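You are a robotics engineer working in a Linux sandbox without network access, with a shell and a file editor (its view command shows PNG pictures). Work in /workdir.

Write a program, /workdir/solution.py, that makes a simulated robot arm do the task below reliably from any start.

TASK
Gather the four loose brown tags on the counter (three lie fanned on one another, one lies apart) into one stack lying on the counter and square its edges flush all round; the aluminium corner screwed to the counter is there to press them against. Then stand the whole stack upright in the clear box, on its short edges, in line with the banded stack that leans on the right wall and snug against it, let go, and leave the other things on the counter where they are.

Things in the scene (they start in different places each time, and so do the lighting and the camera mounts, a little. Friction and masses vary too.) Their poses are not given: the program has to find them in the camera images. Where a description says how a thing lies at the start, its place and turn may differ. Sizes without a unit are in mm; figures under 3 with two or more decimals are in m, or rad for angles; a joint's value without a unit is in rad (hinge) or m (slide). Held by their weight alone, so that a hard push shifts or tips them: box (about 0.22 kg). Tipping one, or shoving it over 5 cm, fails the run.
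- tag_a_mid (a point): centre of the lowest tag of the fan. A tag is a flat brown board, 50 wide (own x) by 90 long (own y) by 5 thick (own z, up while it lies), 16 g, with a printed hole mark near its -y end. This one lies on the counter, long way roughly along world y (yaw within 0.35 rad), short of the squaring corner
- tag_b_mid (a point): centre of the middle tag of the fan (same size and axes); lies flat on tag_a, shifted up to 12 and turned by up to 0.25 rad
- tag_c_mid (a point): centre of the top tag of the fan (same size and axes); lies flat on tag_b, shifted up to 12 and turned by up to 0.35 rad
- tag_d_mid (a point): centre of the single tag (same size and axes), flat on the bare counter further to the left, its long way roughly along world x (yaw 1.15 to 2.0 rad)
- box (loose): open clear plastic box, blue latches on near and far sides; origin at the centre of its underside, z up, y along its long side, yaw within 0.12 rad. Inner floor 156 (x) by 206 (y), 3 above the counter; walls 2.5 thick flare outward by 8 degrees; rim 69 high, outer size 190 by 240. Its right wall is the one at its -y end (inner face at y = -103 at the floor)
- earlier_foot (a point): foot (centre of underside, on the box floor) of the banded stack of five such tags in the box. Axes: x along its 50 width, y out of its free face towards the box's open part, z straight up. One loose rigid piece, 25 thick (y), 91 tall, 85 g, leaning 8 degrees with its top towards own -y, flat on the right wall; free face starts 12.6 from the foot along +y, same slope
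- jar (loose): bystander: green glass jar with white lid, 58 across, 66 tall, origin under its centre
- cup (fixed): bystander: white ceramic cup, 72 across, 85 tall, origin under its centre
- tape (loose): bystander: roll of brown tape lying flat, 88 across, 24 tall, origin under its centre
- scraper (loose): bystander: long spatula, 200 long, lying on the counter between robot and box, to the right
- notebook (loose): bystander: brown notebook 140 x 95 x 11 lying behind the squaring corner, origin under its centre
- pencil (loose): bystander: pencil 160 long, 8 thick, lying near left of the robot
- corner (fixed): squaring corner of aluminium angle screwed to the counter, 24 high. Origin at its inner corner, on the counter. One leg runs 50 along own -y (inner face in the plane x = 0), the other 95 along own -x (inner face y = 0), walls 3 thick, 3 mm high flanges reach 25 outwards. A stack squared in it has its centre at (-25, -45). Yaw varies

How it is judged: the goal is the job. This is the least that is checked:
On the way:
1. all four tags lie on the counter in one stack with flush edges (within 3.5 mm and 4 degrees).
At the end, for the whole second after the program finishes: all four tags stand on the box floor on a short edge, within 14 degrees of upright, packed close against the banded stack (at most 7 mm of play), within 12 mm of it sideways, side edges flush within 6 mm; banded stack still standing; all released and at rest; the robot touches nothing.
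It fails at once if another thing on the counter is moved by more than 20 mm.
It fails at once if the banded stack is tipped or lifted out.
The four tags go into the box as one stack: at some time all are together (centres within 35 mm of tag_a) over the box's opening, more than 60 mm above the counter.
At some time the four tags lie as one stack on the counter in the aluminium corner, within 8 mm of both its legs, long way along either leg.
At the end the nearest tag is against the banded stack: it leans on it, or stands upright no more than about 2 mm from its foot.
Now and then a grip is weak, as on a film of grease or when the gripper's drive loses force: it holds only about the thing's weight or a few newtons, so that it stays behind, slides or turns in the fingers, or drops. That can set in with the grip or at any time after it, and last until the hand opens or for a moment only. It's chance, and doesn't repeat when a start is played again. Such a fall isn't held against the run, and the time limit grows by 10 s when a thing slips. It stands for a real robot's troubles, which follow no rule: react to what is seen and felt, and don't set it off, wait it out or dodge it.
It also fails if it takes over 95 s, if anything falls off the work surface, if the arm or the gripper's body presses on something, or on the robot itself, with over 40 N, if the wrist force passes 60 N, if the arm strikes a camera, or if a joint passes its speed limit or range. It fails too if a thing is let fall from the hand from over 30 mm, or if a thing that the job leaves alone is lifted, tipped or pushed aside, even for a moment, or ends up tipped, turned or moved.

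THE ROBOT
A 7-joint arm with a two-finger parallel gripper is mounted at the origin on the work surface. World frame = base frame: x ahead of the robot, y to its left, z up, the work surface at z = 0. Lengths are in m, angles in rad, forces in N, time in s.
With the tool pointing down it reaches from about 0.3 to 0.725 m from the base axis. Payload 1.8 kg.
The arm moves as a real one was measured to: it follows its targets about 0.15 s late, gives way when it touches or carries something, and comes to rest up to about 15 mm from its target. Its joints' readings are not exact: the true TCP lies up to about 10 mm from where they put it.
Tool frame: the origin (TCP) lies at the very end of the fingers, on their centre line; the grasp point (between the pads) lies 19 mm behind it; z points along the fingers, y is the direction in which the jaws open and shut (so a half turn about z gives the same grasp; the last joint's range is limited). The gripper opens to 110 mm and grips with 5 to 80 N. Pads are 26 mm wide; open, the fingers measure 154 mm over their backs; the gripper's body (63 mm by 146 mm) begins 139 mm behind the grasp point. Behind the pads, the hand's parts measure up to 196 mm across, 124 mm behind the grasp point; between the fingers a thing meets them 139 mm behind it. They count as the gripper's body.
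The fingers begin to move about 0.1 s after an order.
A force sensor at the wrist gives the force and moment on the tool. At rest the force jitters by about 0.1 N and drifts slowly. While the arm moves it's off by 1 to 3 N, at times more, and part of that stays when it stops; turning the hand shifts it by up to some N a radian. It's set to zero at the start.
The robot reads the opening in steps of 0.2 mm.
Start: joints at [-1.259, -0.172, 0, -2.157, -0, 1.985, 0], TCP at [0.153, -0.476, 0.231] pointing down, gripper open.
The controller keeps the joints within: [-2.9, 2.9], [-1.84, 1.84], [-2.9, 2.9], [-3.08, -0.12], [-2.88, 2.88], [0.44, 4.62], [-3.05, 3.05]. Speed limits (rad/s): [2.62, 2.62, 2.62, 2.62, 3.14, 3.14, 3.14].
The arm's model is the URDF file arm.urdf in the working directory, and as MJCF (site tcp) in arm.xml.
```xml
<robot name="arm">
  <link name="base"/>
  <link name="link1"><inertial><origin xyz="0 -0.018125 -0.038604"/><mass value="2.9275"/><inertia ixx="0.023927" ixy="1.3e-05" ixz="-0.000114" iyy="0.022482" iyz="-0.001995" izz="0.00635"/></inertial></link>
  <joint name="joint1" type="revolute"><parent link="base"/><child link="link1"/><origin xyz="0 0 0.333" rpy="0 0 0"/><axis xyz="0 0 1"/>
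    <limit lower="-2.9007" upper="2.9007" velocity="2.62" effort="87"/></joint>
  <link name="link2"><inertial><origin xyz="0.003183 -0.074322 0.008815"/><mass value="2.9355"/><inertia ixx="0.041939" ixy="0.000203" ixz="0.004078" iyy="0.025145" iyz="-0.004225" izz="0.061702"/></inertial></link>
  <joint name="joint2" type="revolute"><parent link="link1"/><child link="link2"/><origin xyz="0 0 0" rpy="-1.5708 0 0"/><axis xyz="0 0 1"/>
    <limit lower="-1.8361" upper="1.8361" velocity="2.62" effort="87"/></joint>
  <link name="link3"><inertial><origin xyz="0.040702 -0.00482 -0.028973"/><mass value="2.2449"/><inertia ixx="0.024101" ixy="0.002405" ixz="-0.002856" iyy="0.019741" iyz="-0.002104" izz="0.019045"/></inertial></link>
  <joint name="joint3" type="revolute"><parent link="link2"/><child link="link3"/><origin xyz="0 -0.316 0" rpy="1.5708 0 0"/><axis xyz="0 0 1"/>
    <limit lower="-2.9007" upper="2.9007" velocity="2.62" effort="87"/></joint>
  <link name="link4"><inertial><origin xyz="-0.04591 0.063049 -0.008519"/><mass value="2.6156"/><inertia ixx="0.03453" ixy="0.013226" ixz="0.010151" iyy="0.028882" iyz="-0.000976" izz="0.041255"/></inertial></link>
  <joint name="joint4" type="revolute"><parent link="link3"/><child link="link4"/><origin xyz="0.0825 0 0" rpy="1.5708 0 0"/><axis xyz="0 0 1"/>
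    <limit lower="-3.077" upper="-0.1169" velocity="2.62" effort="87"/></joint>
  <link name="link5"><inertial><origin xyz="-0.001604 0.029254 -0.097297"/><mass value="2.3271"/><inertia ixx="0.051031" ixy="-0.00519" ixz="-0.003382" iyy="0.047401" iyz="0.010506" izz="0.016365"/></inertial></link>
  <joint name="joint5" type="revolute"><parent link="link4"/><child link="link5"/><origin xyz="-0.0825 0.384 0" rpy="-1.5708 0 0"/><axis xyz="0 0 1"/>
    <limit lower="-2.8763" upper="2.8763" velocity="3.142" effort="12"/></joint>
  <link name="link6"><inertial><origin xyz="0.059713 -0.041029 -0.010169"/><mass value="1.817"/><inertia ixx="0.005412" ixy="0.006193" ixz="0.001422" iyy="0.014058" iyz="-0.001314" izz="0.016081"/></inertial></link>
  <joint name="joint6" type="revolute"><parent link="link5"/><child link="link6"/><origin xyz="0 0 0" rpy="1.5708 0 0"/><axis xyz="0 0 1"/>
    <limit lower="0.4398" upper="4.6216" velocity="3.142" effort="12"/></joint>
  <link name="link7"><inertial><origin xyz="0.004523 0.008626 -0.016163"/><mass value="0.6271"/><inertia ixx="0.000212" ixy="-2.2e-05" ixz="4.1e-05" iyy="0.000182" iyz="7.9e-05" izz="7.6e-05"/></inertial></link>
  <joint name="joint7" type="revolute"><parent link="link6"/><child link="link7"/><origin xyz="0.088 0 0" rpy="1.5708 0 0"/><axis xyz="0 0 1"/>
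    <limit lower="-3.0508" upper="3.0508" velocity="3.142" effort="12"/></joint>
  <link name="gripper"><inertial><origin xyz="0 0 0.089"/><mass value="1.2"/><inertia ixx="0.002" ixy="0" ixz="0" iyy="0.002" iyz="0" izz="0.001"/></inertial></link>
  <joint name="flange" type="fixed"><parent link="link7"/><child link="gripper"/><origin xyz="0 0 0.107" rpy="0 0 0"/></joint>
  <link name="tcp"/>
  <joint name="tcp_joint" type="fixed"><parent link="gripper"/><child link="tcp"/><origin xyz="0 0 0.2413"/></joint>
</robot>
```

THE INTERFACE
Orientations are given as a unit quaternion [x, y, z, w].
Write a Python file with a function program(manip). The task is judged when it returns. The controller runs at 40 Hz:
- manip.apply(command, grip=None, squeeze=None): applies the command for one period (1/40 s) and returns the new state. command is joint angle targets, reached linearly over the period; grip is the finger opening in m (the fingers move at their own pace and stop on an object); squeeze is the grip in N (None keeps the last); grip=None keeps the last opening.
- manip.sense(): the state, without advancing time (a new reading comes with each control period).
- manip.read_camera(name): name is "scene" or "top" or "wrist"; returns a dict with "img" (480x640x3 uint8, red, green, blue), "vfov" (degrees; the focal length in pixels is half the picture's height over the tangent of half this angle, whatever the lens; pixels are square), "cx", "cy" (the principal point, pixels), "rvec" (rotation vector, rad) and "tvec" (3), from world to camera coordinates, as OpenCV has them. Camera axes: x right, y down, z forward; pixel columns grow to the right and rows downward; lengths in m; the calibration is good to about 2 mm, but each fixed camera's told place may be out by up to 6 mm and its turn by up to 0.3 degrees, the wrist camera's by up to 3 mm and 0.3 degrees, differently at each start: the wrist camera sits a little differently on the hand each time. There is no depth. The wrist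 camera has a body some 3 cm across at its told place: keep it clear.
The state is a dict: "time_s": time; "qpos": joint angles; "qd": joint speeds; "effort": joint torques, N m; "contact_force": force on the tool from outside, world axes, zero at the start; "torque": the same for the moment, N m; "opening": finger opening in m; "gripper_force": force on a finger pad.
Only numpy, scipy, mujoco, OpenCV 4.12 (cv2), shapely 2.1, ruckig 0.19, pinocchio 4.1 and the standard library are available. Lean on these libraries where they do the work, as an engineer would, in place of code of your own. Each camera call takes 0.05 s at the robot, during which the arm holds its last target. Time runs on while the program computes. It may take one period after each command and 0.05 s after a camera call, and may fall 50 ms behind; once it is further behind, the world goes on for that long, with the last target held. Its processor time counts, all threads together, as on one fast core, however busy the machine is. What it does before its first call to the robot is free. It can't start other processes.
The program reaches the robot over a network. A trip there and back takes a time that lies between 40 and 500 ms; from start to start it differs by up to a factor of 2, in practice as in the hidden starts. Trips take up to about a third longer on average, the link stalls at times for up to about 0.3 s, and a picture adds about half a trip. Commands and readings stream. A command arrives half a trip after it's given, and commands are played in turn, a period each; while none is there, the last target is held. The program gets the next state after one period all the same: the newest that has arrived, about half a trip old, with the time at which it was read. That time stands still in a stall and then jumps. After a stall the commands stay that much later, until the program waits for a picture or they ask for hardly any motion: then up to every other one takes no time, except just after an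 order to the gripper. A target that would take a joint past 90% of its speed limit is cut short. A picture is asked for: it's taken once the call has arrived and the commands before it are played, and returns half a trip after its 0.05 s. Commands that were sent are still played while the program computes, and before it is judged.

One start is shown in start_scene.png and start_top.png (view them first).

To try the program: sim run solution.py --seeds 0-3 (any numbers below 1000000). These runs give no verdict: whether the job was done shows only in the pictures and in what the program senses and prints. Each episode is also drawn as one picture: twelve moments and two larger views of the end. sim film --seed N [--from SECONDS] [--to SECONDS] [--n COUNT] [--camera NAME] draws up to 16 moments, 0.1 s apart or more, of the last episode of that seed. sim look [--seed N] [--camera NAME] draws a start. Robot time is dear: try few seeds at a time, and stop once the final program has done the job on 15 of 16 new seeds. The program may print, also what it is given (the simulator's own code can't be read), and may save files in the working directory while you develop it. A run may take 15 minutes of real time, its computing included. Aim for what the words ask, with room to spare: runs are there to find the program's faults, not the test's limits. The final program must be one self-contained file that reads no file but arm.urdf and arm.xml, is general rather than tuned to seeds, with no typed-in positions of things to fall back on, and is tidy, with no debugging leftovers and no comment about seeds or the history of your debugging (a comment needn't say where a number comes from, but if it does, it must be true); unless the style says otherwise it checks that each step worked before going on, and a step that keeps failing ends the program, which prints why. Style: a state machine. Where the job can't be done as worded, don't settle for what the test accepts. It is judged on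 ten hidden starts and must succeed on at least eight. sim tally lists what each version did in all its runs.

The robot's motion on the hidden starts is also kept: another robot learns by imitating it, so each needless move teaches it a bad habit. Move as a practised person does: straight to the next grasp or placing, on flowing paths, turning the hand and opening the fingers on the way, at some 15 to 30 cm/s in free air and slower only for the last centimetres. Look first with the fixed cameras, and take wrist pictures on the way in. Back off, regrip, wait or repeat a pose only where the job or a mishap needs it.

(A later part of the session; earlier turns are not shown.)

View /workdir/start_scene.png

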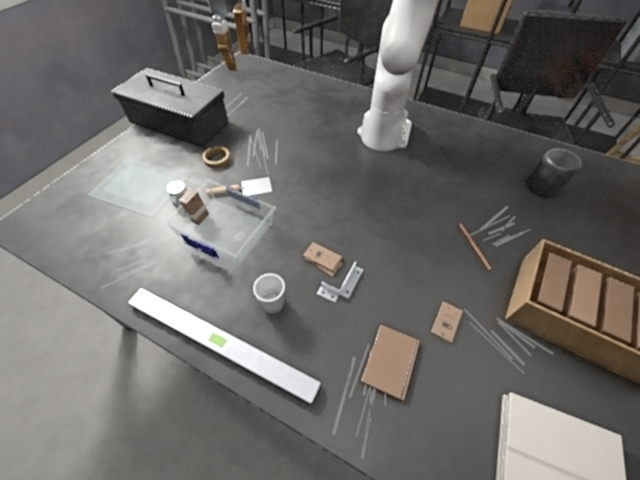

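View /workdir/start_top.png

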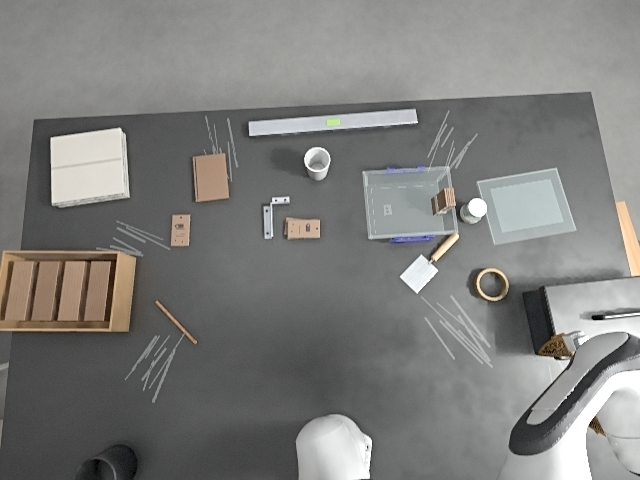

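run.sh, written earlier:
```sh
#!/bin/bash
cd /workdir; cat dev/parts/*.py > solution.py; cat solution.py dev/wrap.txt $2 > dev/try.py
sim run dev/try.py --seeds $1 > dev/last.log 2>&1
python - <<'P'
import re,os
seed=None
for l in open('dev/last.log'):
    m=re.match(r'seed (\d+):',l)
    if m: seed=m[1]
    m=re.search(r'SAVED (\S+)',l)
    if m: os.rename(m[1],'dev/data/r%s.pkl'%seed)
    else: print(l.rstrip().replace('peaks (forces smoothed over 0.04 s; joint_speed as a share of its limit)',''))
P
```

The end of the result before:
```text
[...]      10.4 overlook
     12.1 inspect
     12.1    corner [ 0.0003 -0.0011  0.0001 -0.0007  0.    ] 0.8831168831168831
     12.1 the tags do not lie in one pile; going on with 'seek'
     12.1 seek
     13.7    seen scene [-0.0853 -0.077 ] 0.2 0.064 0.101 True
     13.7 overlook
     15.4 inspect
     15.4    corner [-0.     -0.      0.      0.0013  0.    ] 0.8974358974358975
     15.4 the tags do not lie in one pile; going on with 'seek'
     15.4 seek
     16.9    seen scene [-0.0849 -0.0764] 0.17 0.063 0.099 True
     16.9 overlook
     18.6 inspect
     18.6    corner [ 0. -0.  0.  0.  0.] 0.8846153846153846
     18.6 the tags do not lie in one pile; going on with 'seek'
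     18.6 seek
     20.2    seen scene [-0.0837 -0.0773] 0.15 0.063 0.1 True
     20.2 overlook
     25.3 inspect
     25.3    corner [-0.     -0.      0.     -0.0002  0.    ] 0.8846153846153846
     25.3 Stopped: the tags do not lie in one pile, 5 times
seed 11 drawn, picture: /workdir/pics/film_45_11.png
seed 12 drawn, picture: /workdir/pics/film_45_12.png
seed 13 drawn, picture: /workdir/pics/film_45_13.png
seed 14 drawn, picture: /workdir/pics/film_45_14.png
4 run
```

```bash
cd /workdir; wc -l dev/parts/*; cat dev/parts/1_head.py dev/parts/2_arm.py; cat dev/run.sh dev/wrap.txt
```

```bash
cd /workdir; cat dev/parts/3_vision.py
```

```bash
cd /workdir; cat dev/parts/4_task.py
```

```bash
cd /workdir; cat dev/util.py dev/show.py dev/ends.py dev/t1.py; ls -la dev dev/data; sim tally
```

View /workdir/start_top.png

View /workdir/start_scene.png

```text
  109 dev/parts/1_head.py
  152 dev/parts/2_arm.py
  354 dev/parts/3_vision.py
  600 dev/parts/4_task.py
 1215 total
"""Gathers four tags, squares them in the aluminium corner and stands them in the box.

The single tag is laid on the fan. The pile is taken by its rear end and pressed on the corner's
long leg with a light grip, so that the tags slide between the pads until they are flush, and is
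then slid against the short leg. The hand takes the stack again at a tilt, turns it upright on the
way to the box and sets it down against the banded stack.

Poses are (x, y, z, yaw, tilt), the tilt being about the pose's own x. At yaw 0 the jaws close
along world x and the wrist camera is on the -y side; a positive tilt leans the hand to that side.
The joint readings are off by an amount that changes with the hand's tilt, so each fine move is
aimed with a wrist picture taken at the same tilt, and heights are found by touch.
"""
from collections import Counter, deque, namedtuple

import cv2
import mujoco
import numpy as np
import shapely
from scipy.spatial.transform import Rotation

cv2.setNumThreads(1)

DT = 1 / 40
UP = np.array([0, 0, 1.0, 0, 0])

# The things' sizes.
TAG_W, TAG_L, TAG_T = 0.050, 0.090, 0.005
LONG_LEG, SHORT_LEG, CORNER_H, CORNER_T, FLANGE = 0.095, 0.050, 0.024, 0.003, 0.025
BOX_W, BOX_L, BOX_H = 0.190, 0.240, 0.069
BOX_FLOOR_W, BOX_FLOOR_L, BOX_FLOOR_Z = 0.156, 0.206, 0.003
BANDED_T, LEANING_H, LEAN = 0.0252, 0.0896, np.radians(8)
CUP_R, CUP_H = 0.036, 0.085

# The fingers: the pads' width, and a finger's thickness at some distances from its tip.
PAD = 0.026
FINGER_DISTANCE = [0, 0.03, 0.055, 0.072, 0.13]
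FINGER_THICKNESS = [0.002, 0.016, 0.026, 0.035, 0.035]
JAW_SPEED = 0.35

FREE_SPEED = 0.27
TURN_SPEED = np.array([1.4, 0.9])  # yaw, tilt
CRASH_FORCE = 30

BROWN = 0.135  # least (red - blue) / brightness of a tag
FIXED = 1e-5   # the doubt in a coordinate that a fit is to leave alone


class Stop(Exception):
    """The job can't go on."""


# ---------------------------------------------------------------- geometry

def turn(yaw, tilt=0.0):
    """Rotation by tilt about x and then by yaw about z."""
    cy, sy, ct, st = np.cos(yaw), np.sin(yaw), np.cos(tilt), np.sin(tilt)
    return np.array([[cy, -sy * ct, sy * st], [sy, cy * ct, -cy * st], [0, st, ct]])


def to_world(pose, points):
    return np.asarray(points, float) @ turn(*pose[3:]).T + pose[:3]


def to_local(pose, points):
    return (np.asarray(points, float) - pose[:3]) @ turn(*pose[3:])


def at(frame, x, y, z, yaw=0.0, tilt=0.0):
    """The pose at a point of a frame, turned with it and by the given angles."""
    return np.array([*to_world(frame, [x, y, z]), frame[3] + yaw, frame[4] + tilt])


def at_height(pose, z):
    return pose + (z - pose[2]) * UP


def half_turns(angle, least):
    """The angle, give or take half turns, within half a turn above `least`."""
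    return (angle - least) % np.pi + least


def block(xs, ys, zs):
    """All points with the given coordinates; with two of each, the corners of a cuboid."""
    return np.array([[x, y, z] for x in xs for y in ys for z in zs], float)


def tag_block(count=1):
    """Tags that lie on one another, about the middle of their underside."""
    return block((-TAG_W / 2, TAG_W / 2), (-TAG_L / 2, TAG_L / 2), (0, count * TAG_T))


def leaning_block(count):
    """Tags that stand on a floor and lean on one another, about the middle of their foot."""
    half = count * TAG_T / np.cos(LEAN) / 2
    corners = block((-TAG_W / 2, TAG_W / 2), (-half, half), (0, LEANING_H))
    corners[:, 1] -= corners[:, 2] * np.tan(LEAN)
    return corners


def finger_points(opening, side):
    """Points on the outside of one finger, in the frame of the hand's pose."""
    distance = np.arange(0, FINGER_DISTANCE[-1], 0.006)
    back = opening / 2 + np.interp(distance, FINGER_DISTANCE, FINGER_THICKNESS)
    return np.vstack([block((side * opening / 2, side * x), (-PAD / 2, 0, PAD / 2), [z])
                      for x, z in zip(back, distance)])


def footprint(points):
    return shapely.MultiPoint(points[:, :2]).convex_hull


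# ---------------------------------------------------------------- motion

class Stroke:
    """A straight move by `delta` with smooth speed ramps. Overlapping strokes add up to a curve."""

    def __init__(self, delta, start, speed, ramp):
        cruise = max(np.linalg.norm(delta[:3]) / speed, np.linalg.norm(delta[3:] / TURN_SPEED))
        self.delta, self.start, self.ramp = delta, start, ramp
        self.cruise = max(cruise, ramp)
        self.end = start + self.cruise + ramp

    def at(self, t):
        def ramped(u):
            v = np.clip(u, 0, self.ramp)
            w = np.pi / self.ramp
            return (v - np.sin(w * v) / w) / 2 + max(u - self.ramp, 0)

        t -= self.start
        return self.delta * (ramped(t) - ramped(t - self.cruise)) / self.cruise


# A waypoint. Its stroke starts `overlap` seconds before the one before it has ended.
Leg = namedtuple("Leg", "pose speed overlap ramp", defaults=(FREE_SPEED, 0.0, None))


class Arm:
    """Follows hand poses, adding to the targets what the soft joint servo loses to friction and inertia."""

    JOINT_SPRING = np.diag([40.0, 30, 50, 25, 35, 25, 10])
    JOINT_DAMPER = np.diag([4.0, 6, 5, 5, 3, 2, 1])
    FLANGE_SPRING = np.array([750.0, 750, 750, 15, 15, 15])
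    FLANGE_DAMPER = np.array([37.0, 37, 37, 2, 2, 2])
    FRICTION = np.array([0.82, 1.1, 0.62, 0.92, 0.83, 0.98, 0.48])
    BIAS = np.array([-0.15, -1.25, 0.1, 0.75, 0.16, 0.04, 0.02])
    DEADBAND = np.array([1.0, 1.0, 1.5, 1.0, 2.0, 2.0, 3.0]) * 1e-3
    LAG = 5  # periods from giving a target to reading its effect
    TOOL_AXES = np.array([[0, -1, 0], [-1, 0, 0], [0, 0, -1.0]])
    MOVING = [0, 1, 3, 4, 5, 6]  # joint 3 stays put, which makes the posture unique

    def __init__(self, manip):
        self.model = mujoco.MjModel.from_xml_path("arm.xml")
        self.data = mujoco.MjData(self.model)
        self.manip = manip
        self.state = manip.sense()
        self.q = self.command = np.array(self.state["qpos"])
        self.pose = self.measured()
        self.push = np.zeros(7)
        self.past = deque([self.q] * self.LAG, maxlen=self.LAG)
        self.forces = deque([np.zeros(3)] * 16, maxlen=16)
        self.opening, self.squeeze = None, None

    def kinematics(self, q):
        self.data.qpos[:] = q
        mujoco.mj_kinematics(self.model, self.data)
        mujoco.mj_comPos(self.model, self.data)
        return self.data.site_xpos[0].copy(), self.data.site_xmat[0].reshape(3, 3).copy()

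    def jacobian(self, point):
        jac = np.zeros((6, 7))
        mujoco.mj_jac(self.model, self.data, jac[:3], jac[3:], point, self.model.nbody - 1)
        return jac

    def measured(self):
        """The hand's pose according to the latest joint readings."""
        p, axes = self.kinematics(self.state["qpos"])
        yaw = np.arctan2(-axes[1, 1], -axes[0, 1])
        along = turn(yaw).T @ axes[:, 2]
        return np.array([*p, yaw, np.arctan2(along[1], -along[2])])

    def solve(self, pose):
        q, goal = self.q.copy(), turn(*pose[3:]) @ self.TOOL_AXES
        for _ in range(2):
            p, axes = self.kinematics(q)
            error = np.r_[pose[:3] - p, Rotation.from_matrix(goal @ axes.T).as_rotvec()]
            jac = self.jacobian(p)[:, self.MOVING]
            q[self.MOVING] += np.linalg.solve(jac.T @ jac + 1e-5 * np.eye(6), jac.T @ error)
        return q

    def servo(self, q):
        """The servo's stiffness and damping at a posture."""
        self.kinematics(q)
        jac = self.jacobian(self.data.xpos[-1])
        return (self.JOINT_SPRING + jac.T * self.FLANGE_SPRING @ jac,
                self.JOINT_DAMPER + jac.T * self.FLANGE_DAMPER @ jac)

    def step(self, pose, blocked=False):
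        """Advances one period towards `pose`. A `blocked` hand is not expected to move with it."""
        q, ahead = self.q, self.solve(pose)
        rate, inertia = np.zeros(7), np.zeros(7)
        spring, damper = self.servo(q)
        if not blocked:
            rate = (ahead - self.past[-1]) / (2 * DT)
            accel = np.clip((ahead - 2 * q + self.past[-1]) / DT ** 2, -4, 4)
            mujoco.mj_forward(self.model, self.data)
            mujoco.mj_mulM(self.model, self.data, inertia, accel)
        wanted = 0.25 * rate + self.past[0] - self.state["qpos"]
        self.push += 0.4 * (np.clip(wanted / self.DEADBAND, -1, 1) - self.push)
        torque = self.BIAS + 0.95 * self.FRICTION * self.push + damper @ rate + inertia
        self.command = q + np.linalg.solve(spring, torque)
        self.state = self.manip.apply(self.command, self.opening, self.squeeze)
        self.q, self.pose = ahead, np.array(pose, float)
        self.past.append(q)
        self.forces.append(np.array(self.state["contact_force"]))

    def heading(self):
        """Where the fingertips will be once the targets sent so far are played, if the load stays as it is."""
        spring, damper = self.servo(self.state["qpos"])
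        mujoco.mj_forward(self.model, self.data)
        pull = self.state["effort"] - self.data.qfrc_bias + damper @ self.state["qd"]
        return self.kinematics(self.command - np.linalg.solve(spring, pull))[0]

    def unload(self, pose, seconds=0.15):
        """Takes the target back to `pose`, where the hand already is, so that it stops pressing."""
        origin, count = self.pose, round(seconds / DT)
        for i in range(count + 1):
            self.step(origin + (pose - origin) * min((i + 1) / count, 1), blocked=True)

    def velocity(self):
        tcp = self.kinematics(self.state["qpos"])[0]
        return self.jacobian(tcp)[:3] @ self.state["qd"]

    def force(self, periods=3):
        return np.mean(list(self.forces)[-periods:], axis=0)

    def follow(self, legs, until=lambda: False, brake=0.0):
        """Runs through the legs on one curve, or stops within `brake` seconds if `until` comes true."""
        origin, strokes, last, start, end = self.pose, [], self.pose, 0.0, 0.0
        for leg in legs:
            delta = leg.pose - last
            reach = max(np.linalg.norm(delta[:3]), 0.15 * np.linalg.norm(delta[3:]))
            start = max(end - leg.overlap, start)
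            strokes.append(Stroke(delta, start, leg.speed, leg.ramp or np.clip(np.sqrt(3 * reach), 0.15, 0.6)))
            last, end = leg.pose, max(end, strokes[-1].end)
        t, pace, stopping = 0.0, 1.0, False
        while t < end and pace > 0:
            t += pace * DT
            self.step(origin + sum(stroke.at(t) for stroke in strokes))
            if np.linalg.norm(self.force()) > CRASH_FORCE:
                self.unload(self.measured())
                raise Stop("the hand ran into something")
            stopping = stopping or until()
            pace -= stopping * DT / max(brake, DT)
        return stopping

    def hold(self, seconds, until=lambda: False):
        for _ in range(round(seconds / DT)):
            self.step(self.pose)
            if until():
                return True
        return False
#!/bin/bash
cd /workdir; cat dev/parts/*.py | grep -v "#dbg" > solution.py; cat dev/parts/*.py dev/wrap.txt $2 > dev/try.py
sim run dev/try.py --seeds $1 > dev/last.log 2>&1
python - <<'P'
import re,os
seed=None
for l in open('dev/last.log'):
    m=re.match(r'seed (\d+):',l)
    if m: seed=m[1]
    m=re.search(r'SAVED (\S+)',l)
    if m: os.rename(m[1],'dev/data/r%s.pkl'%seed)
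    else: print(l.rstrip().replace('peaks (forces smoothed over 0.04 s; joint_speed as a share of its limit)',''))
P


import pickle as _pk, traceback as _tb, builtins as _bi, time as _tm
np.set_printoptions(precision=4,suppress=True,linewidth=170)
_prog=program
class _Rec:
    def __init__(s,m): s.m=m;s.log=[];s.pics=[];s.t=0
    def apply(s,q,grip=None,squeeze=None):
        r=s.m.apply(q,grip=grip,squeeze=squeeze);s.log.append((np.array(q),r,grip,_ref[0]));s.t=r['time_s'];return r
    def sense(s): return s.m.sense()
    def read_camera(s,n):
        c=s.m.read_camera(n);d=dict(c);d['s']=s.m.sense();d['k']=len(s.log);d['name']=n;s.pics.append(d);return c
_ref=[None];_st=Arm.step
def _step(self,pose,blocked=False): _ref[0]=np.array(pose);_st(self,pose,blocked)
Arm.step=_step
def program(manip):
    r=_Rec(manip)
    globals()['print']=lambda *a:_bi.print('%5.1f'%r.t,*a)
    try: _prog(r)
    except Exception: _bi.print(_tb.format_exc())
    name='dev/data/run_%d.pkl'%(abs(hash(r.pics[0]['tvec'].tobytes()))%10**8)
    _pk.dump((r.log,r.pics),open(name,'wb'));_bi.print('SAVED',name)
```

```text


# ---------------------------------------------------------------- vision

def sample(image, uv):
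    uv = uv.astype(np.float32)
    return cv2.remap(image, uv[..., 0], uv[..., 1], cv2.INTER_LINEAR, borderMode=cv2.BORDER_REPLICATE)


class View:
    """One picture with its camera model."""

    def __init__(self, shot):
        self.rgb = shot["img"].astype(np.float32)
        self.axes = cv2.Rodrigues(np.array(shot["rvec"], float))[0]
        self.eye = -self.axes.T @ np.array(shot["tvec"], float)
        self.focal = self.rgb.shape[0] / 2 / np.tan(np.radians(shot["vfov"]) / 2)
        self.middle = np.array([shot["cx"], shot["cy"]])
        red, green, blue = cv2.split(self.rgb)
        self.light = 0.3 * red + 0.59 * green + 0.11 * blue
        cast = np.median((red - blue)[::8, ::8] / (self.light[::8, ::8] + 5))
        self.warmth = cv2.GaussianBlur(red - blue - cast * self.light, (0, 0), 0.8)
        self.soft = cv2.GaussianBlur(self.light, (0, 0), 1.6)
        self.tint = self.warmth / (self.soft + 10)
        self.hidden = np.zeros(self.light.shape, np.uint8)

    def project(self, points):
        p = (points - self.eye) @ self.axes.T
        return p[..., :2] / p[..., 2:] * self.focal + self.middle

    def on_plane(self, uv, z):
        uv = np.asarray(uv, float)
        ray = np.concatenate([(uv - self.middle) / self.focal, np.ones_like(uv[..., :1])], -1) @ self.axes
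        return self.eye + ray * (z - self.eye[2]) / ray[..., 2:]

    def sees(self, uv):
        size = np.array(self.light.shape[::-1])
        pixel = np.clip(uv, 0, size - 1).astype(int)
        return np.all((uv > 3) & (uv < size - 4), -1) & (self.hidden[pixel[..., 1], pixel[..., 0]] == 0)

    def hide(self, points, margin=3):
        """Marks what lies behind a convex body as unseen."""
        hull = cv2.convexHull(self.project(points).round().astype(np.int32))
        cv2.fillConvexPoly(self.hidden, hull, 1)
        cv2.polylines(self.hidden, [hull], True, 1, 2 * margin)

    def plan(self, image, centre, half, pitch, z):
        """`image` resampled on a level square grid (rows along x, columns along y), and that grid."""
        steps = np.arange(-half, half + pitch / 2, pitch)
        grid = np.stack(np.meshgrid(centre[0] + steps, centre[1] + steps, [z], indexing="ij"), -1)[:, :, 0]
        return sample(image, self.project(grid)), grid

    def blobs(self, mask, z, min_area):
        """Outlines of the mask's patches, laid on the plane at height z."""
        contours = cv2.findContours(mask.astype(np.uint8), cv2.RETR_EXTERNAL, cv2.CHAIN_APPROX_NONE)[0]
        found = (Blob(self.on_plane(c[:, 0], z)) for c in contours if len(c) > 20)
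        return [blob for blob in found if blob.area > min_area]

    def brown(self):
        """Patches of tag colour, without faint reflections and without thin things such as the pencil."""
        warm = cv2.morphologyEx(self.warmth, cv2.MORPH_CLOSE, np.ones((5, 5))) > 20
        mask = (warm & (self.tint > BROWN) & (self.hidden == 0)).astype(np.uint8)
        for contour in cv2.findContours(mask, cv2.RETR_CCOMP, cv2.CHAIN_APPROX_SIMPLE)[0]:
            if cv2.contourArea(contour) < 200:
                cv2.drawContours(mask, [contour], 0, 1, -1)
        return cv2.morphologyEx(mask, cv2.MORPH_OPEN, cv2.getStructuringElement(cv2.MORPH_ELLIPSE, (7, 7)))


class Blob:
    """An outline on a level plane and the rectangle round it, whose long way is along its own y."""

    def __init__(self, outline):
        self.outline = outline
        flat = (outline[:, :2] * 1000).astype(np.float32)
        self.area = cv2.contourArea(flat) * 1e-6
        m = cv2.moments(cv2.convexHull(flat))
        self.yaw = half_turns(np.arctan2(2 * m["mu11"], m["mu20"] - m["mu02"]) / 2 + np.pi / 2, -np.pi / 2)
        own = outline @ turn(self.yaw)
        self.centre = (turn(self.yaw) @ (own.min(0) + own.max(0)) / 2)[:2]
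        self.width, self.length = np.ptp(own, axis=0)[:2]

    def pose(self):
        return np.array([*self.centre, 0, self.yaw, 0])


class Edges:
    """Sample points on a model's edges, each with the edge's direction and the direction out of the thing."""

    FACES = [(0, 1, 3, 2), (4, 6, 7, 5), (0, 4, 5, 1), (2, 3, 7, 6), (0, 2, 6, 4), (1, 5, 7, 3)]

    def __init__(self, segments, pitch=0.003):
        rows = []
        for a, b, inside in np.array(segments, float):
            count = max(int(np.linalg.norm(b - a) / pitch), 2)
            along = (b - a) / np.linalg.norm(b - a)
            rows += [(a + (b - a) * (i + 1) / (count + 1), along, inside) for i in range(count)]
        self.points, self.along, self.inside = np.array(rows).transpose(1, 0, 2)

    @classmethod
    def silhouette(cls, corners, eye, pitch=0.003):
        """The outline of a block seen from `eye`, both in the block's frame."""
        centre, rim = corners.mean(0), set()
        for face in cls.FACES:
            a, b, c = corners[list(face[:3])]
            if np.cross(b - a, c - b) @ (eye - a) > 0:
                rim ^= {frozenset(pair) for pair in zip(face, face[1:] + face[:1])}
        return cls([(*corners[sorted(pair)], centre) for pair in rim], pitch)

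    def normals(self, view, pose):
        """Pixels of the sample points and the unit normals that point out of the thing."""
        uv = view.project(to_world(pose, self.points))
        along = view.project(to_world(pose, self.points + 1e-3 * self.along)) - uv
        normal = along[:, ::-1] * [1, -1] / np.linalg.norm(along, axis=1, keepdims=True)
        outward = np.sum(normal * (uv - view.project(to_world(pose, self.inside))), axis=1)
        return uv, normal * np.sign(outward)[:, None]


def find_steps(image, uv, normal, reach, either_way):
    """Offsets along the normals of the steepest outward fall in the image, and whether it is a clear one."""
    offsets = np.arange(-reach - 1, reach + 1.01, 0.5)
    line = uv[:, None] + offsets[:, None] * normal[:, None]
    side = normal[:, None, ::-1] * [1, -1]
    profile = sum(sample(image, line + k * side) for k in (-1, 0, 1)) / 3
    fall = profile[:, :-2] - profile[:, 2:]
    fall = np.abs(fall) if either_way else fall
    rows, best = np.arange(len(uv)), 1 + fall[:, 1:-1].argmax(1)
    before, peak, after = (fall[rows, best + k] for k in (-1, 0, 1))
    shift = np.clip((after - before) / (2 * np.maximum(2 * peak - before - after, 1e-6)), -1, 1)
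    clear = (peak >= np.maximum(before, after)) & (peak > max(0.15 * np.percentile(peak, 80), 0))
    return offsets[best + 1] + 0.5 * shift, clear


def search(view, cues, guess, radius):
    """Slides a pose level, by up to `radius`, to where its edges match the picture best."""
    steps = np.linspace(-radius, radius, 2 * int(radius / 0.0012) + 1)
    shifts = np.stack(np.meshgrid(steps, steps, [0]), -1).reshape(-1, 3)
    score = np.zeros(len(shifts))
    for edges, image in cues:
        normal = edges.normals(view, guess)[1]
        uv = view.project(to_world(guess, edges.points) + shifts[:, None])
        fall = (sample(image, uv - 2 * normal) - sample(image, uv + 2 * normal)) * view.sees(uv)
        score += np.tanh(fall / (3 * fall.std() + 1e-6)).sum(1)
    return guess + np.r_[shifts[score.argmax()], 0, 0]


def fit_edges(view, cues, guess, doubt, reaches, either_way=False, start=None):
    """Refines a pose, uncertain by `doubt`, by matching model edges to falls in images.

    `cues` are pairs of edges and the image to seek them in; `reaches` are each pass's range in pixels.
    Returns the pose and the share of the edge points in view that found an edge.
    """
    pose, doubt, support = np.array(guess if start is None else start, float), np.array(doubt, float), 0.0
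    points = np.vstack([edges.points for edges, _ in cues])
    for reach in reaches:
        found = []
        for edges, image in cues:
            uv, normal = edges.normals(view, pose)
            found.append((uv, normal, *find_steps(image, uv, normal, reach, either_way)))
        uv, normal, offset, clear = map(np.concatenate, zip(*found))
        seen = view.sees(uv)
        usable = seen & clear
        if usable.sum() < 8:
            return pose, 0.0
        moved = [view.project(to_world(pose + 1e-4 * axis, points)) - uv for axis in np.eye(5)]
        jac = np.sum(np.array(moved) * normal, axis=2).T / 1e-4 * doubt
        drift, change = (pose - guess) / doubt, np.zeros(5)
        for scale in np.geomspace(reach, max(reach / 5, 0.8), 6):
            weight = usable / (1 + ((offset - jac @ change) / scale) ** 2) ** 2
            change = np.linalg.solve(jac.T * weight @ jac + np.eye(5), jac.T @ (weight * offset) - drift)
        pose += change * doubt
        support = np.sum(usable & (np.abs(offset - jac @ change) < 1.0)) / seen.sum()
    return pose, support


def fit_brown(view, corners, guess, doubt, radius=0.0, creases=()):
    """Fits a brown block: first to its colour, which is blurred, then to the sharper brightness edges.

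    `creases` are further edges that are brighter on their inside.
    """
    def cues(pose, image):
        return [(Edges.silhouette(corners, to_local(pose, view.eye)), image), *((c, view.soft) for c in creases)]

    guess = search(view, cues(guess, view.warmth), guess, radius) if radius else guess
    pose = fit_edges(view, cues(guess, view.warmth), guess, doubt, (7, 4, 3))[0]
    return fit_edges(view, cues(pose, view.light), guess, doubt, (2, 1.5), either_way=True, start=pose)


def match(plan, grid, template):
    """The best match of a square template in a plan: its score and the place of its centre."""
    scores = cv2.matchTemplate(plan, template.astype(np.float32), cv2.TM_CCOEFF_NORMED)
    _, score, _, (col, row) = cv2.minMaxLoc(scores)
    return score, grid[row + len(template) // 2, col + len(template) // 2]


def corner_edges(walls=True):
    """The bright outlines of the corner: its flanges and the tops of its walls."""
    long, short, wall, high, flange = LONG_LEG, SHORT_LEG, CORNER_T, CORNER_H, FLANGE
    mid_long, mid_short = (-long / 2, flange / 2, wall), (flange / 2, -short / 2, wall)
    segments = [((-long, flange, wall), (0, flange, wall), mid_long),
                ((-long, 0.012, wall), (-long, flange, wall), mid_long),
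                ((0, 0.012, wall), (0, flange, wall), mid_long),
                ((flange, -short, wall), (flange, 0, wall), mid_short),
                ((0.012, -short, wall), (flange, -short, wall), mid_short),
                ((0.012, 0, wall), (flange, 0, wall), mid_short)]
    if walls:
        top_long, top_short = (-long / 2, wall / 2, high), (wall / 2, -short / 2, high)
        segments += [((-long, 0, high), (0, 0, high), top_long),
                     ((0, -short, high), (0, 0, high), top_short),
                     *[((-long, 0, high), (-long, wall, high), top_long)] * 3,
                     *[((0, -short, high), (wall, -short, high), top_short)] * 3]
    return Edges(segments)


def find_corner(view, near):
    """Finds the corner near a point by matching its bright flanges."""
    pitch = 0.002
    plan, grid = view.plan(view.light * (view.tint < BROWN), near, 0.22, pitch, 0.003)
    plan = np.maximum(plan, np.median(plan))
    steps = np.arange(-36, 37) * pitch
    cells = np.stack(np.meshgrid(steps, steps, [0], indexing="ij"), -1)[:, :, 0]
    anchor, best = np.array([-0.035, -0.012, 0]), (-1.0, None)
    for yaw in np.arange(-0.48, 0.5, 0.06):
        x, y, _ = (cells @ turn(yaw) + anchor).transpose(2, 0, 1)
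        long_leg = (x > -LONG_LEG) & (x < 0) & (y > 0) & (y < FLANGE)
        short_leg = (y > -SHORT_LEG) & (y < 0) & (x > 0) & (x < FLANGE)
        score, place = match(plan, grid, long_leg | short_leg)
        if score > best[0]:
            origin = place - turn(yaw) @ anchor
            best = (score, np.array([origin[0], origin[1], 0, yaw, 0]))
    if best[0] < 0.5:
        return None
    return fit_edges(view, [(corner_edges(False), view.light)], best[1], [0.004, 0.004, FIXED, 0.05, FIXED], (2, 2))[0]


def find_box(view):
    """Finds the box from its two blue latches and its pale rim."""
    mask = cv2.morphologyEx((view.tint < -0.08).astype(np.uint8), cv2.MORPH_CLOSE, np.ones((5, 15)))
    latches = [b for b in view.blobs(mask, BOX_H - 0.01, 3e-4) if on_counter(b.centre) and 0.07 < b.length < 0.15]
    pairs = [(a, b) for a in latches for b in latches
             if 0.17 < b.centre[0] - a.centre[0] < 0.22 and abs(b.centre[1] - a.centre[1]) < 0.05]
    if not pairs:
        return None
    near, far = max(pairs, key=lambda pair: pair[0].area + pair[1].area)
    across = far.centre - near.centre
    guess = np.array([*(near.centre + far.centre) / 2, 0, np.arctan2(across[1], across[0]), 0])
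    rim = block((-BOX_W / 2, BOX_W / 2), (-BOX_L / 2, BOX_L / 2), [BOX_H])[[0, 1, 3, 2]]
    edges = Edges([(a, b, (0, 0, BOX_H)) for a, b in zip(rim, np.roll(rim, 1, 0))], 0.006)
    return fit_edges(view, [(edges, view.light)], guess, [0.01, 0.01, FIXED, 0.1, FIXED], (7, 4, 2))[0]


def find_banded(view, box):
    """The banded stack's foot: it stands flat on the box's right wall, so only its sideways place is open."""
    foot_y, best = -BOX_FLOOR_L / 2 + BANDED_T / 2, (0.0, None)
    face = np.array([[x, -z * np.tan(LEAN), z] for x in np.linspace(-0.024, 0.024, 9) for z in (0.07, 0.08, LEANING_H)])
    for x in np.arange(-0.055, 0.055, 0.001):
        foot = np.array([*to_world(box, [x, foot_y, BOX_FLOOR_Z]), box[3], 0])
        score = np.minimum(sample(view.tint, view.project(to_world(foot, face))[None]), 0.3).mean()
        if score > best[0]:
            best = (score, foot)
    if best[0] < BROWN:
        return None
    return fit_brown(view, leaning_block(5), best[1], [0.004, 0.001, FIXED, 0.003, FIXED])[0]


def find_cup(view, near):
    """The centre of the cup's white rim, if it is near the given point."""
    pitch = 0.002
    plan, grid = view.plan(view.light, near, 0.24, pitch, CUP_H)
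    radius = np.hypot(*np.mgrid[-22:23, -22:23]) * pitch
    ring = (np.abs(radius - CUP_R + 0.003) < 0.003) * 1.0 - (np.abs(radius - CUP_R - 0.004) < 0.003)
    score, place = match(plan, grid, ring)
    return place if score > 0.4 else None


def on_counter(point):
    return point[0] > 0.15 and 0.28 < np.hypot(*point[:2]) < 0.8


def finger_edges(opening):
    """The pads' tip edges and their long edges away from the camera, in the frame of the hand's pose."""
    segments = []
    for side in (-1, 1):
        x, inside = side * opening / 2, (side * (opening / 2 + 0.004), 0, 0.03)
        segments += [((x, -PAD / 2, 0), (x, PAD / 2, 0), inside), ((x, PAD / 2, 0.002), (x, PAD / 2, 0.055), inside)]
    return Edges(segments, 0.0015)


def mount_error(view, hand, opening):
    """How far the wrist camera sits from its told place, in the hand's frame, judged by the fingers it sees."""
    edges, doubt = finger_edges(opening), [0.003, 0.003, 0.003, FIXED, FIXED]
    seen = fit_edges(view, [(edges, np.minimum(view.tint, 0.4))], hand, doubt, (14, 6))[0]
    seen, support = fit_edges(view, [(edges, view.warmth)], seen, doubt, (3, 2))
    return -to_local(hand, seen[:3]) if support > 0.5 else None


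def fit_leaning(view, count, guess, doubt, radius):
    """A leaning stack seen from the box's open side: its outline and the near edge of its top."""
    corners = leaning_block(count)
    crease = Edges([(corners[3], corners[7], corners[1])], 0.002)
    return fit_brown(view, corners, guess, doubt, radius, [crease])


def fit_upright(view, guess, doubt, radius=0.0, count=4):
    """A stack with its rear end up: its outline and both long edges of that end."""
    corners = tag_block(count)
    creases = Edges([(corners[1], corners[5], corners[0]), (corners[0], corners[4], corners[1])], 0.002)
    return fit_brown(view, corners, guess, doubt, radius, [creases])


def overhang(view, corners, pose):
    """How far brown next to a block sticks out of the block's outline, in metres."""
    body = np.zeros(view.light.shape, np.uint8)
    hull = cv2.convexHull((view.project(to_world(pose, corners)) * 16).astype(np.int32))
    cv2.fillConvexPoly(body, hull, 1, shift=4)
    level = np.median(view.warmth[(body > 0) & (view.hidden == 0)])
    brown = (view.warmth > 0.55 * level) & (view.tint > BROWN) & (view.hidden == 0)
    brown = cv2.morphologyEx(brown.astype(np.uint8), cv2.MORPH_OPEN, np.ones((5, 5)))
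    labels = cv2.connectedComponents(brown | body)[1]
    joined = labels == labels[body > 0][0]
    pixels = cv2.distanceTransform(1 - body, cv2.DIST_L2, 3)[joined].max()
    return pixels * np.linalg.norm(view.eye - pose[:3]) / view.focal


def find_top_tag(view, blob, z):
    """The tag in a heap that shows the most of its outline."""
    plan, grid = view.plan(view.light, blob.centre, 0.13, 0.001, z)
    inside = view.plan(view.brown().astype(np.float32), blob.centre, 0.13, 0.001, z)[0]
    patch = np.zeros(plan.shape, np.uint8)
    cv2.fillPoly(patch, [((blob.outline[:, 1::-1] - grid[0, 0, 1::-1]) * 1000).astype(np.int32)], 1)
    inside = np.maximum(inside, 0.9) * patch
    plan, size = np.log(cv2.GaussianBlur(plan, (0, 0), 0.7) + 20), plan.shape
    middle, w, n = (size[0] - 1) / 2, round(TAG_W * 500), round(TAG_L * 500)
    best = (-np.inf, None)
    for yaw in np.arange(0, np.pi, 0.05):
        warp = cv2.getRotationMatrix2D((middle, middle), -np.degrees(yaw), 1)
        image, cover = (cv2.warpAffine(a, warp, size) for a in (plan, inside))
        across, along = (np.minimum(np.abs(cv2.Sobel(image, -1, *order)) / 0.3, 1) for order in ((0, 1), (1, 0)))
        sides = cv2.blur(cv2.dilate(across, np.ones((3, 1))), (2 * n + 1, 1))
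        ends = cv2.blur(cv2.dilate(along, np.ones((1, 5))), (1, 2 * w + 1))
        score = (np.roll(sides, w, 0) + np.roll(sides, -w, 0) + 0.6 * (np.roll(ends, n, 1) + np.roll(ends, -n, 1))
                 + 6 * cv2.blur(cover, (2 * n - 3, 2 * w - 3)))
        _, top, _, (col, row) = cv2.minMaxLoc(score)
        if top > best[0]:
            best = (top, at(np.array([*blob.centre, z, yaw, 0]), (row - middle) / 1000, (col - middle) / 1000, 0))
    return best[1]


def fit_swung(view, guess, pivot):
    """Fits the held stack where it may have swung about the pads and slid between them."""
    fits, arm = [], to_local(guess, pivot)
    for swing in np.arange(-1.5, 0.5, 0.15):
        pose = at(at(guess, *arm, tilt=swing), *-arm)
        fits.append(fit_upright(view, pose, [0.0005, 0.004, 0.004, 0.01, 0.08], 0.008))
    return max(fits, key=lambda fit: fit[1])
```

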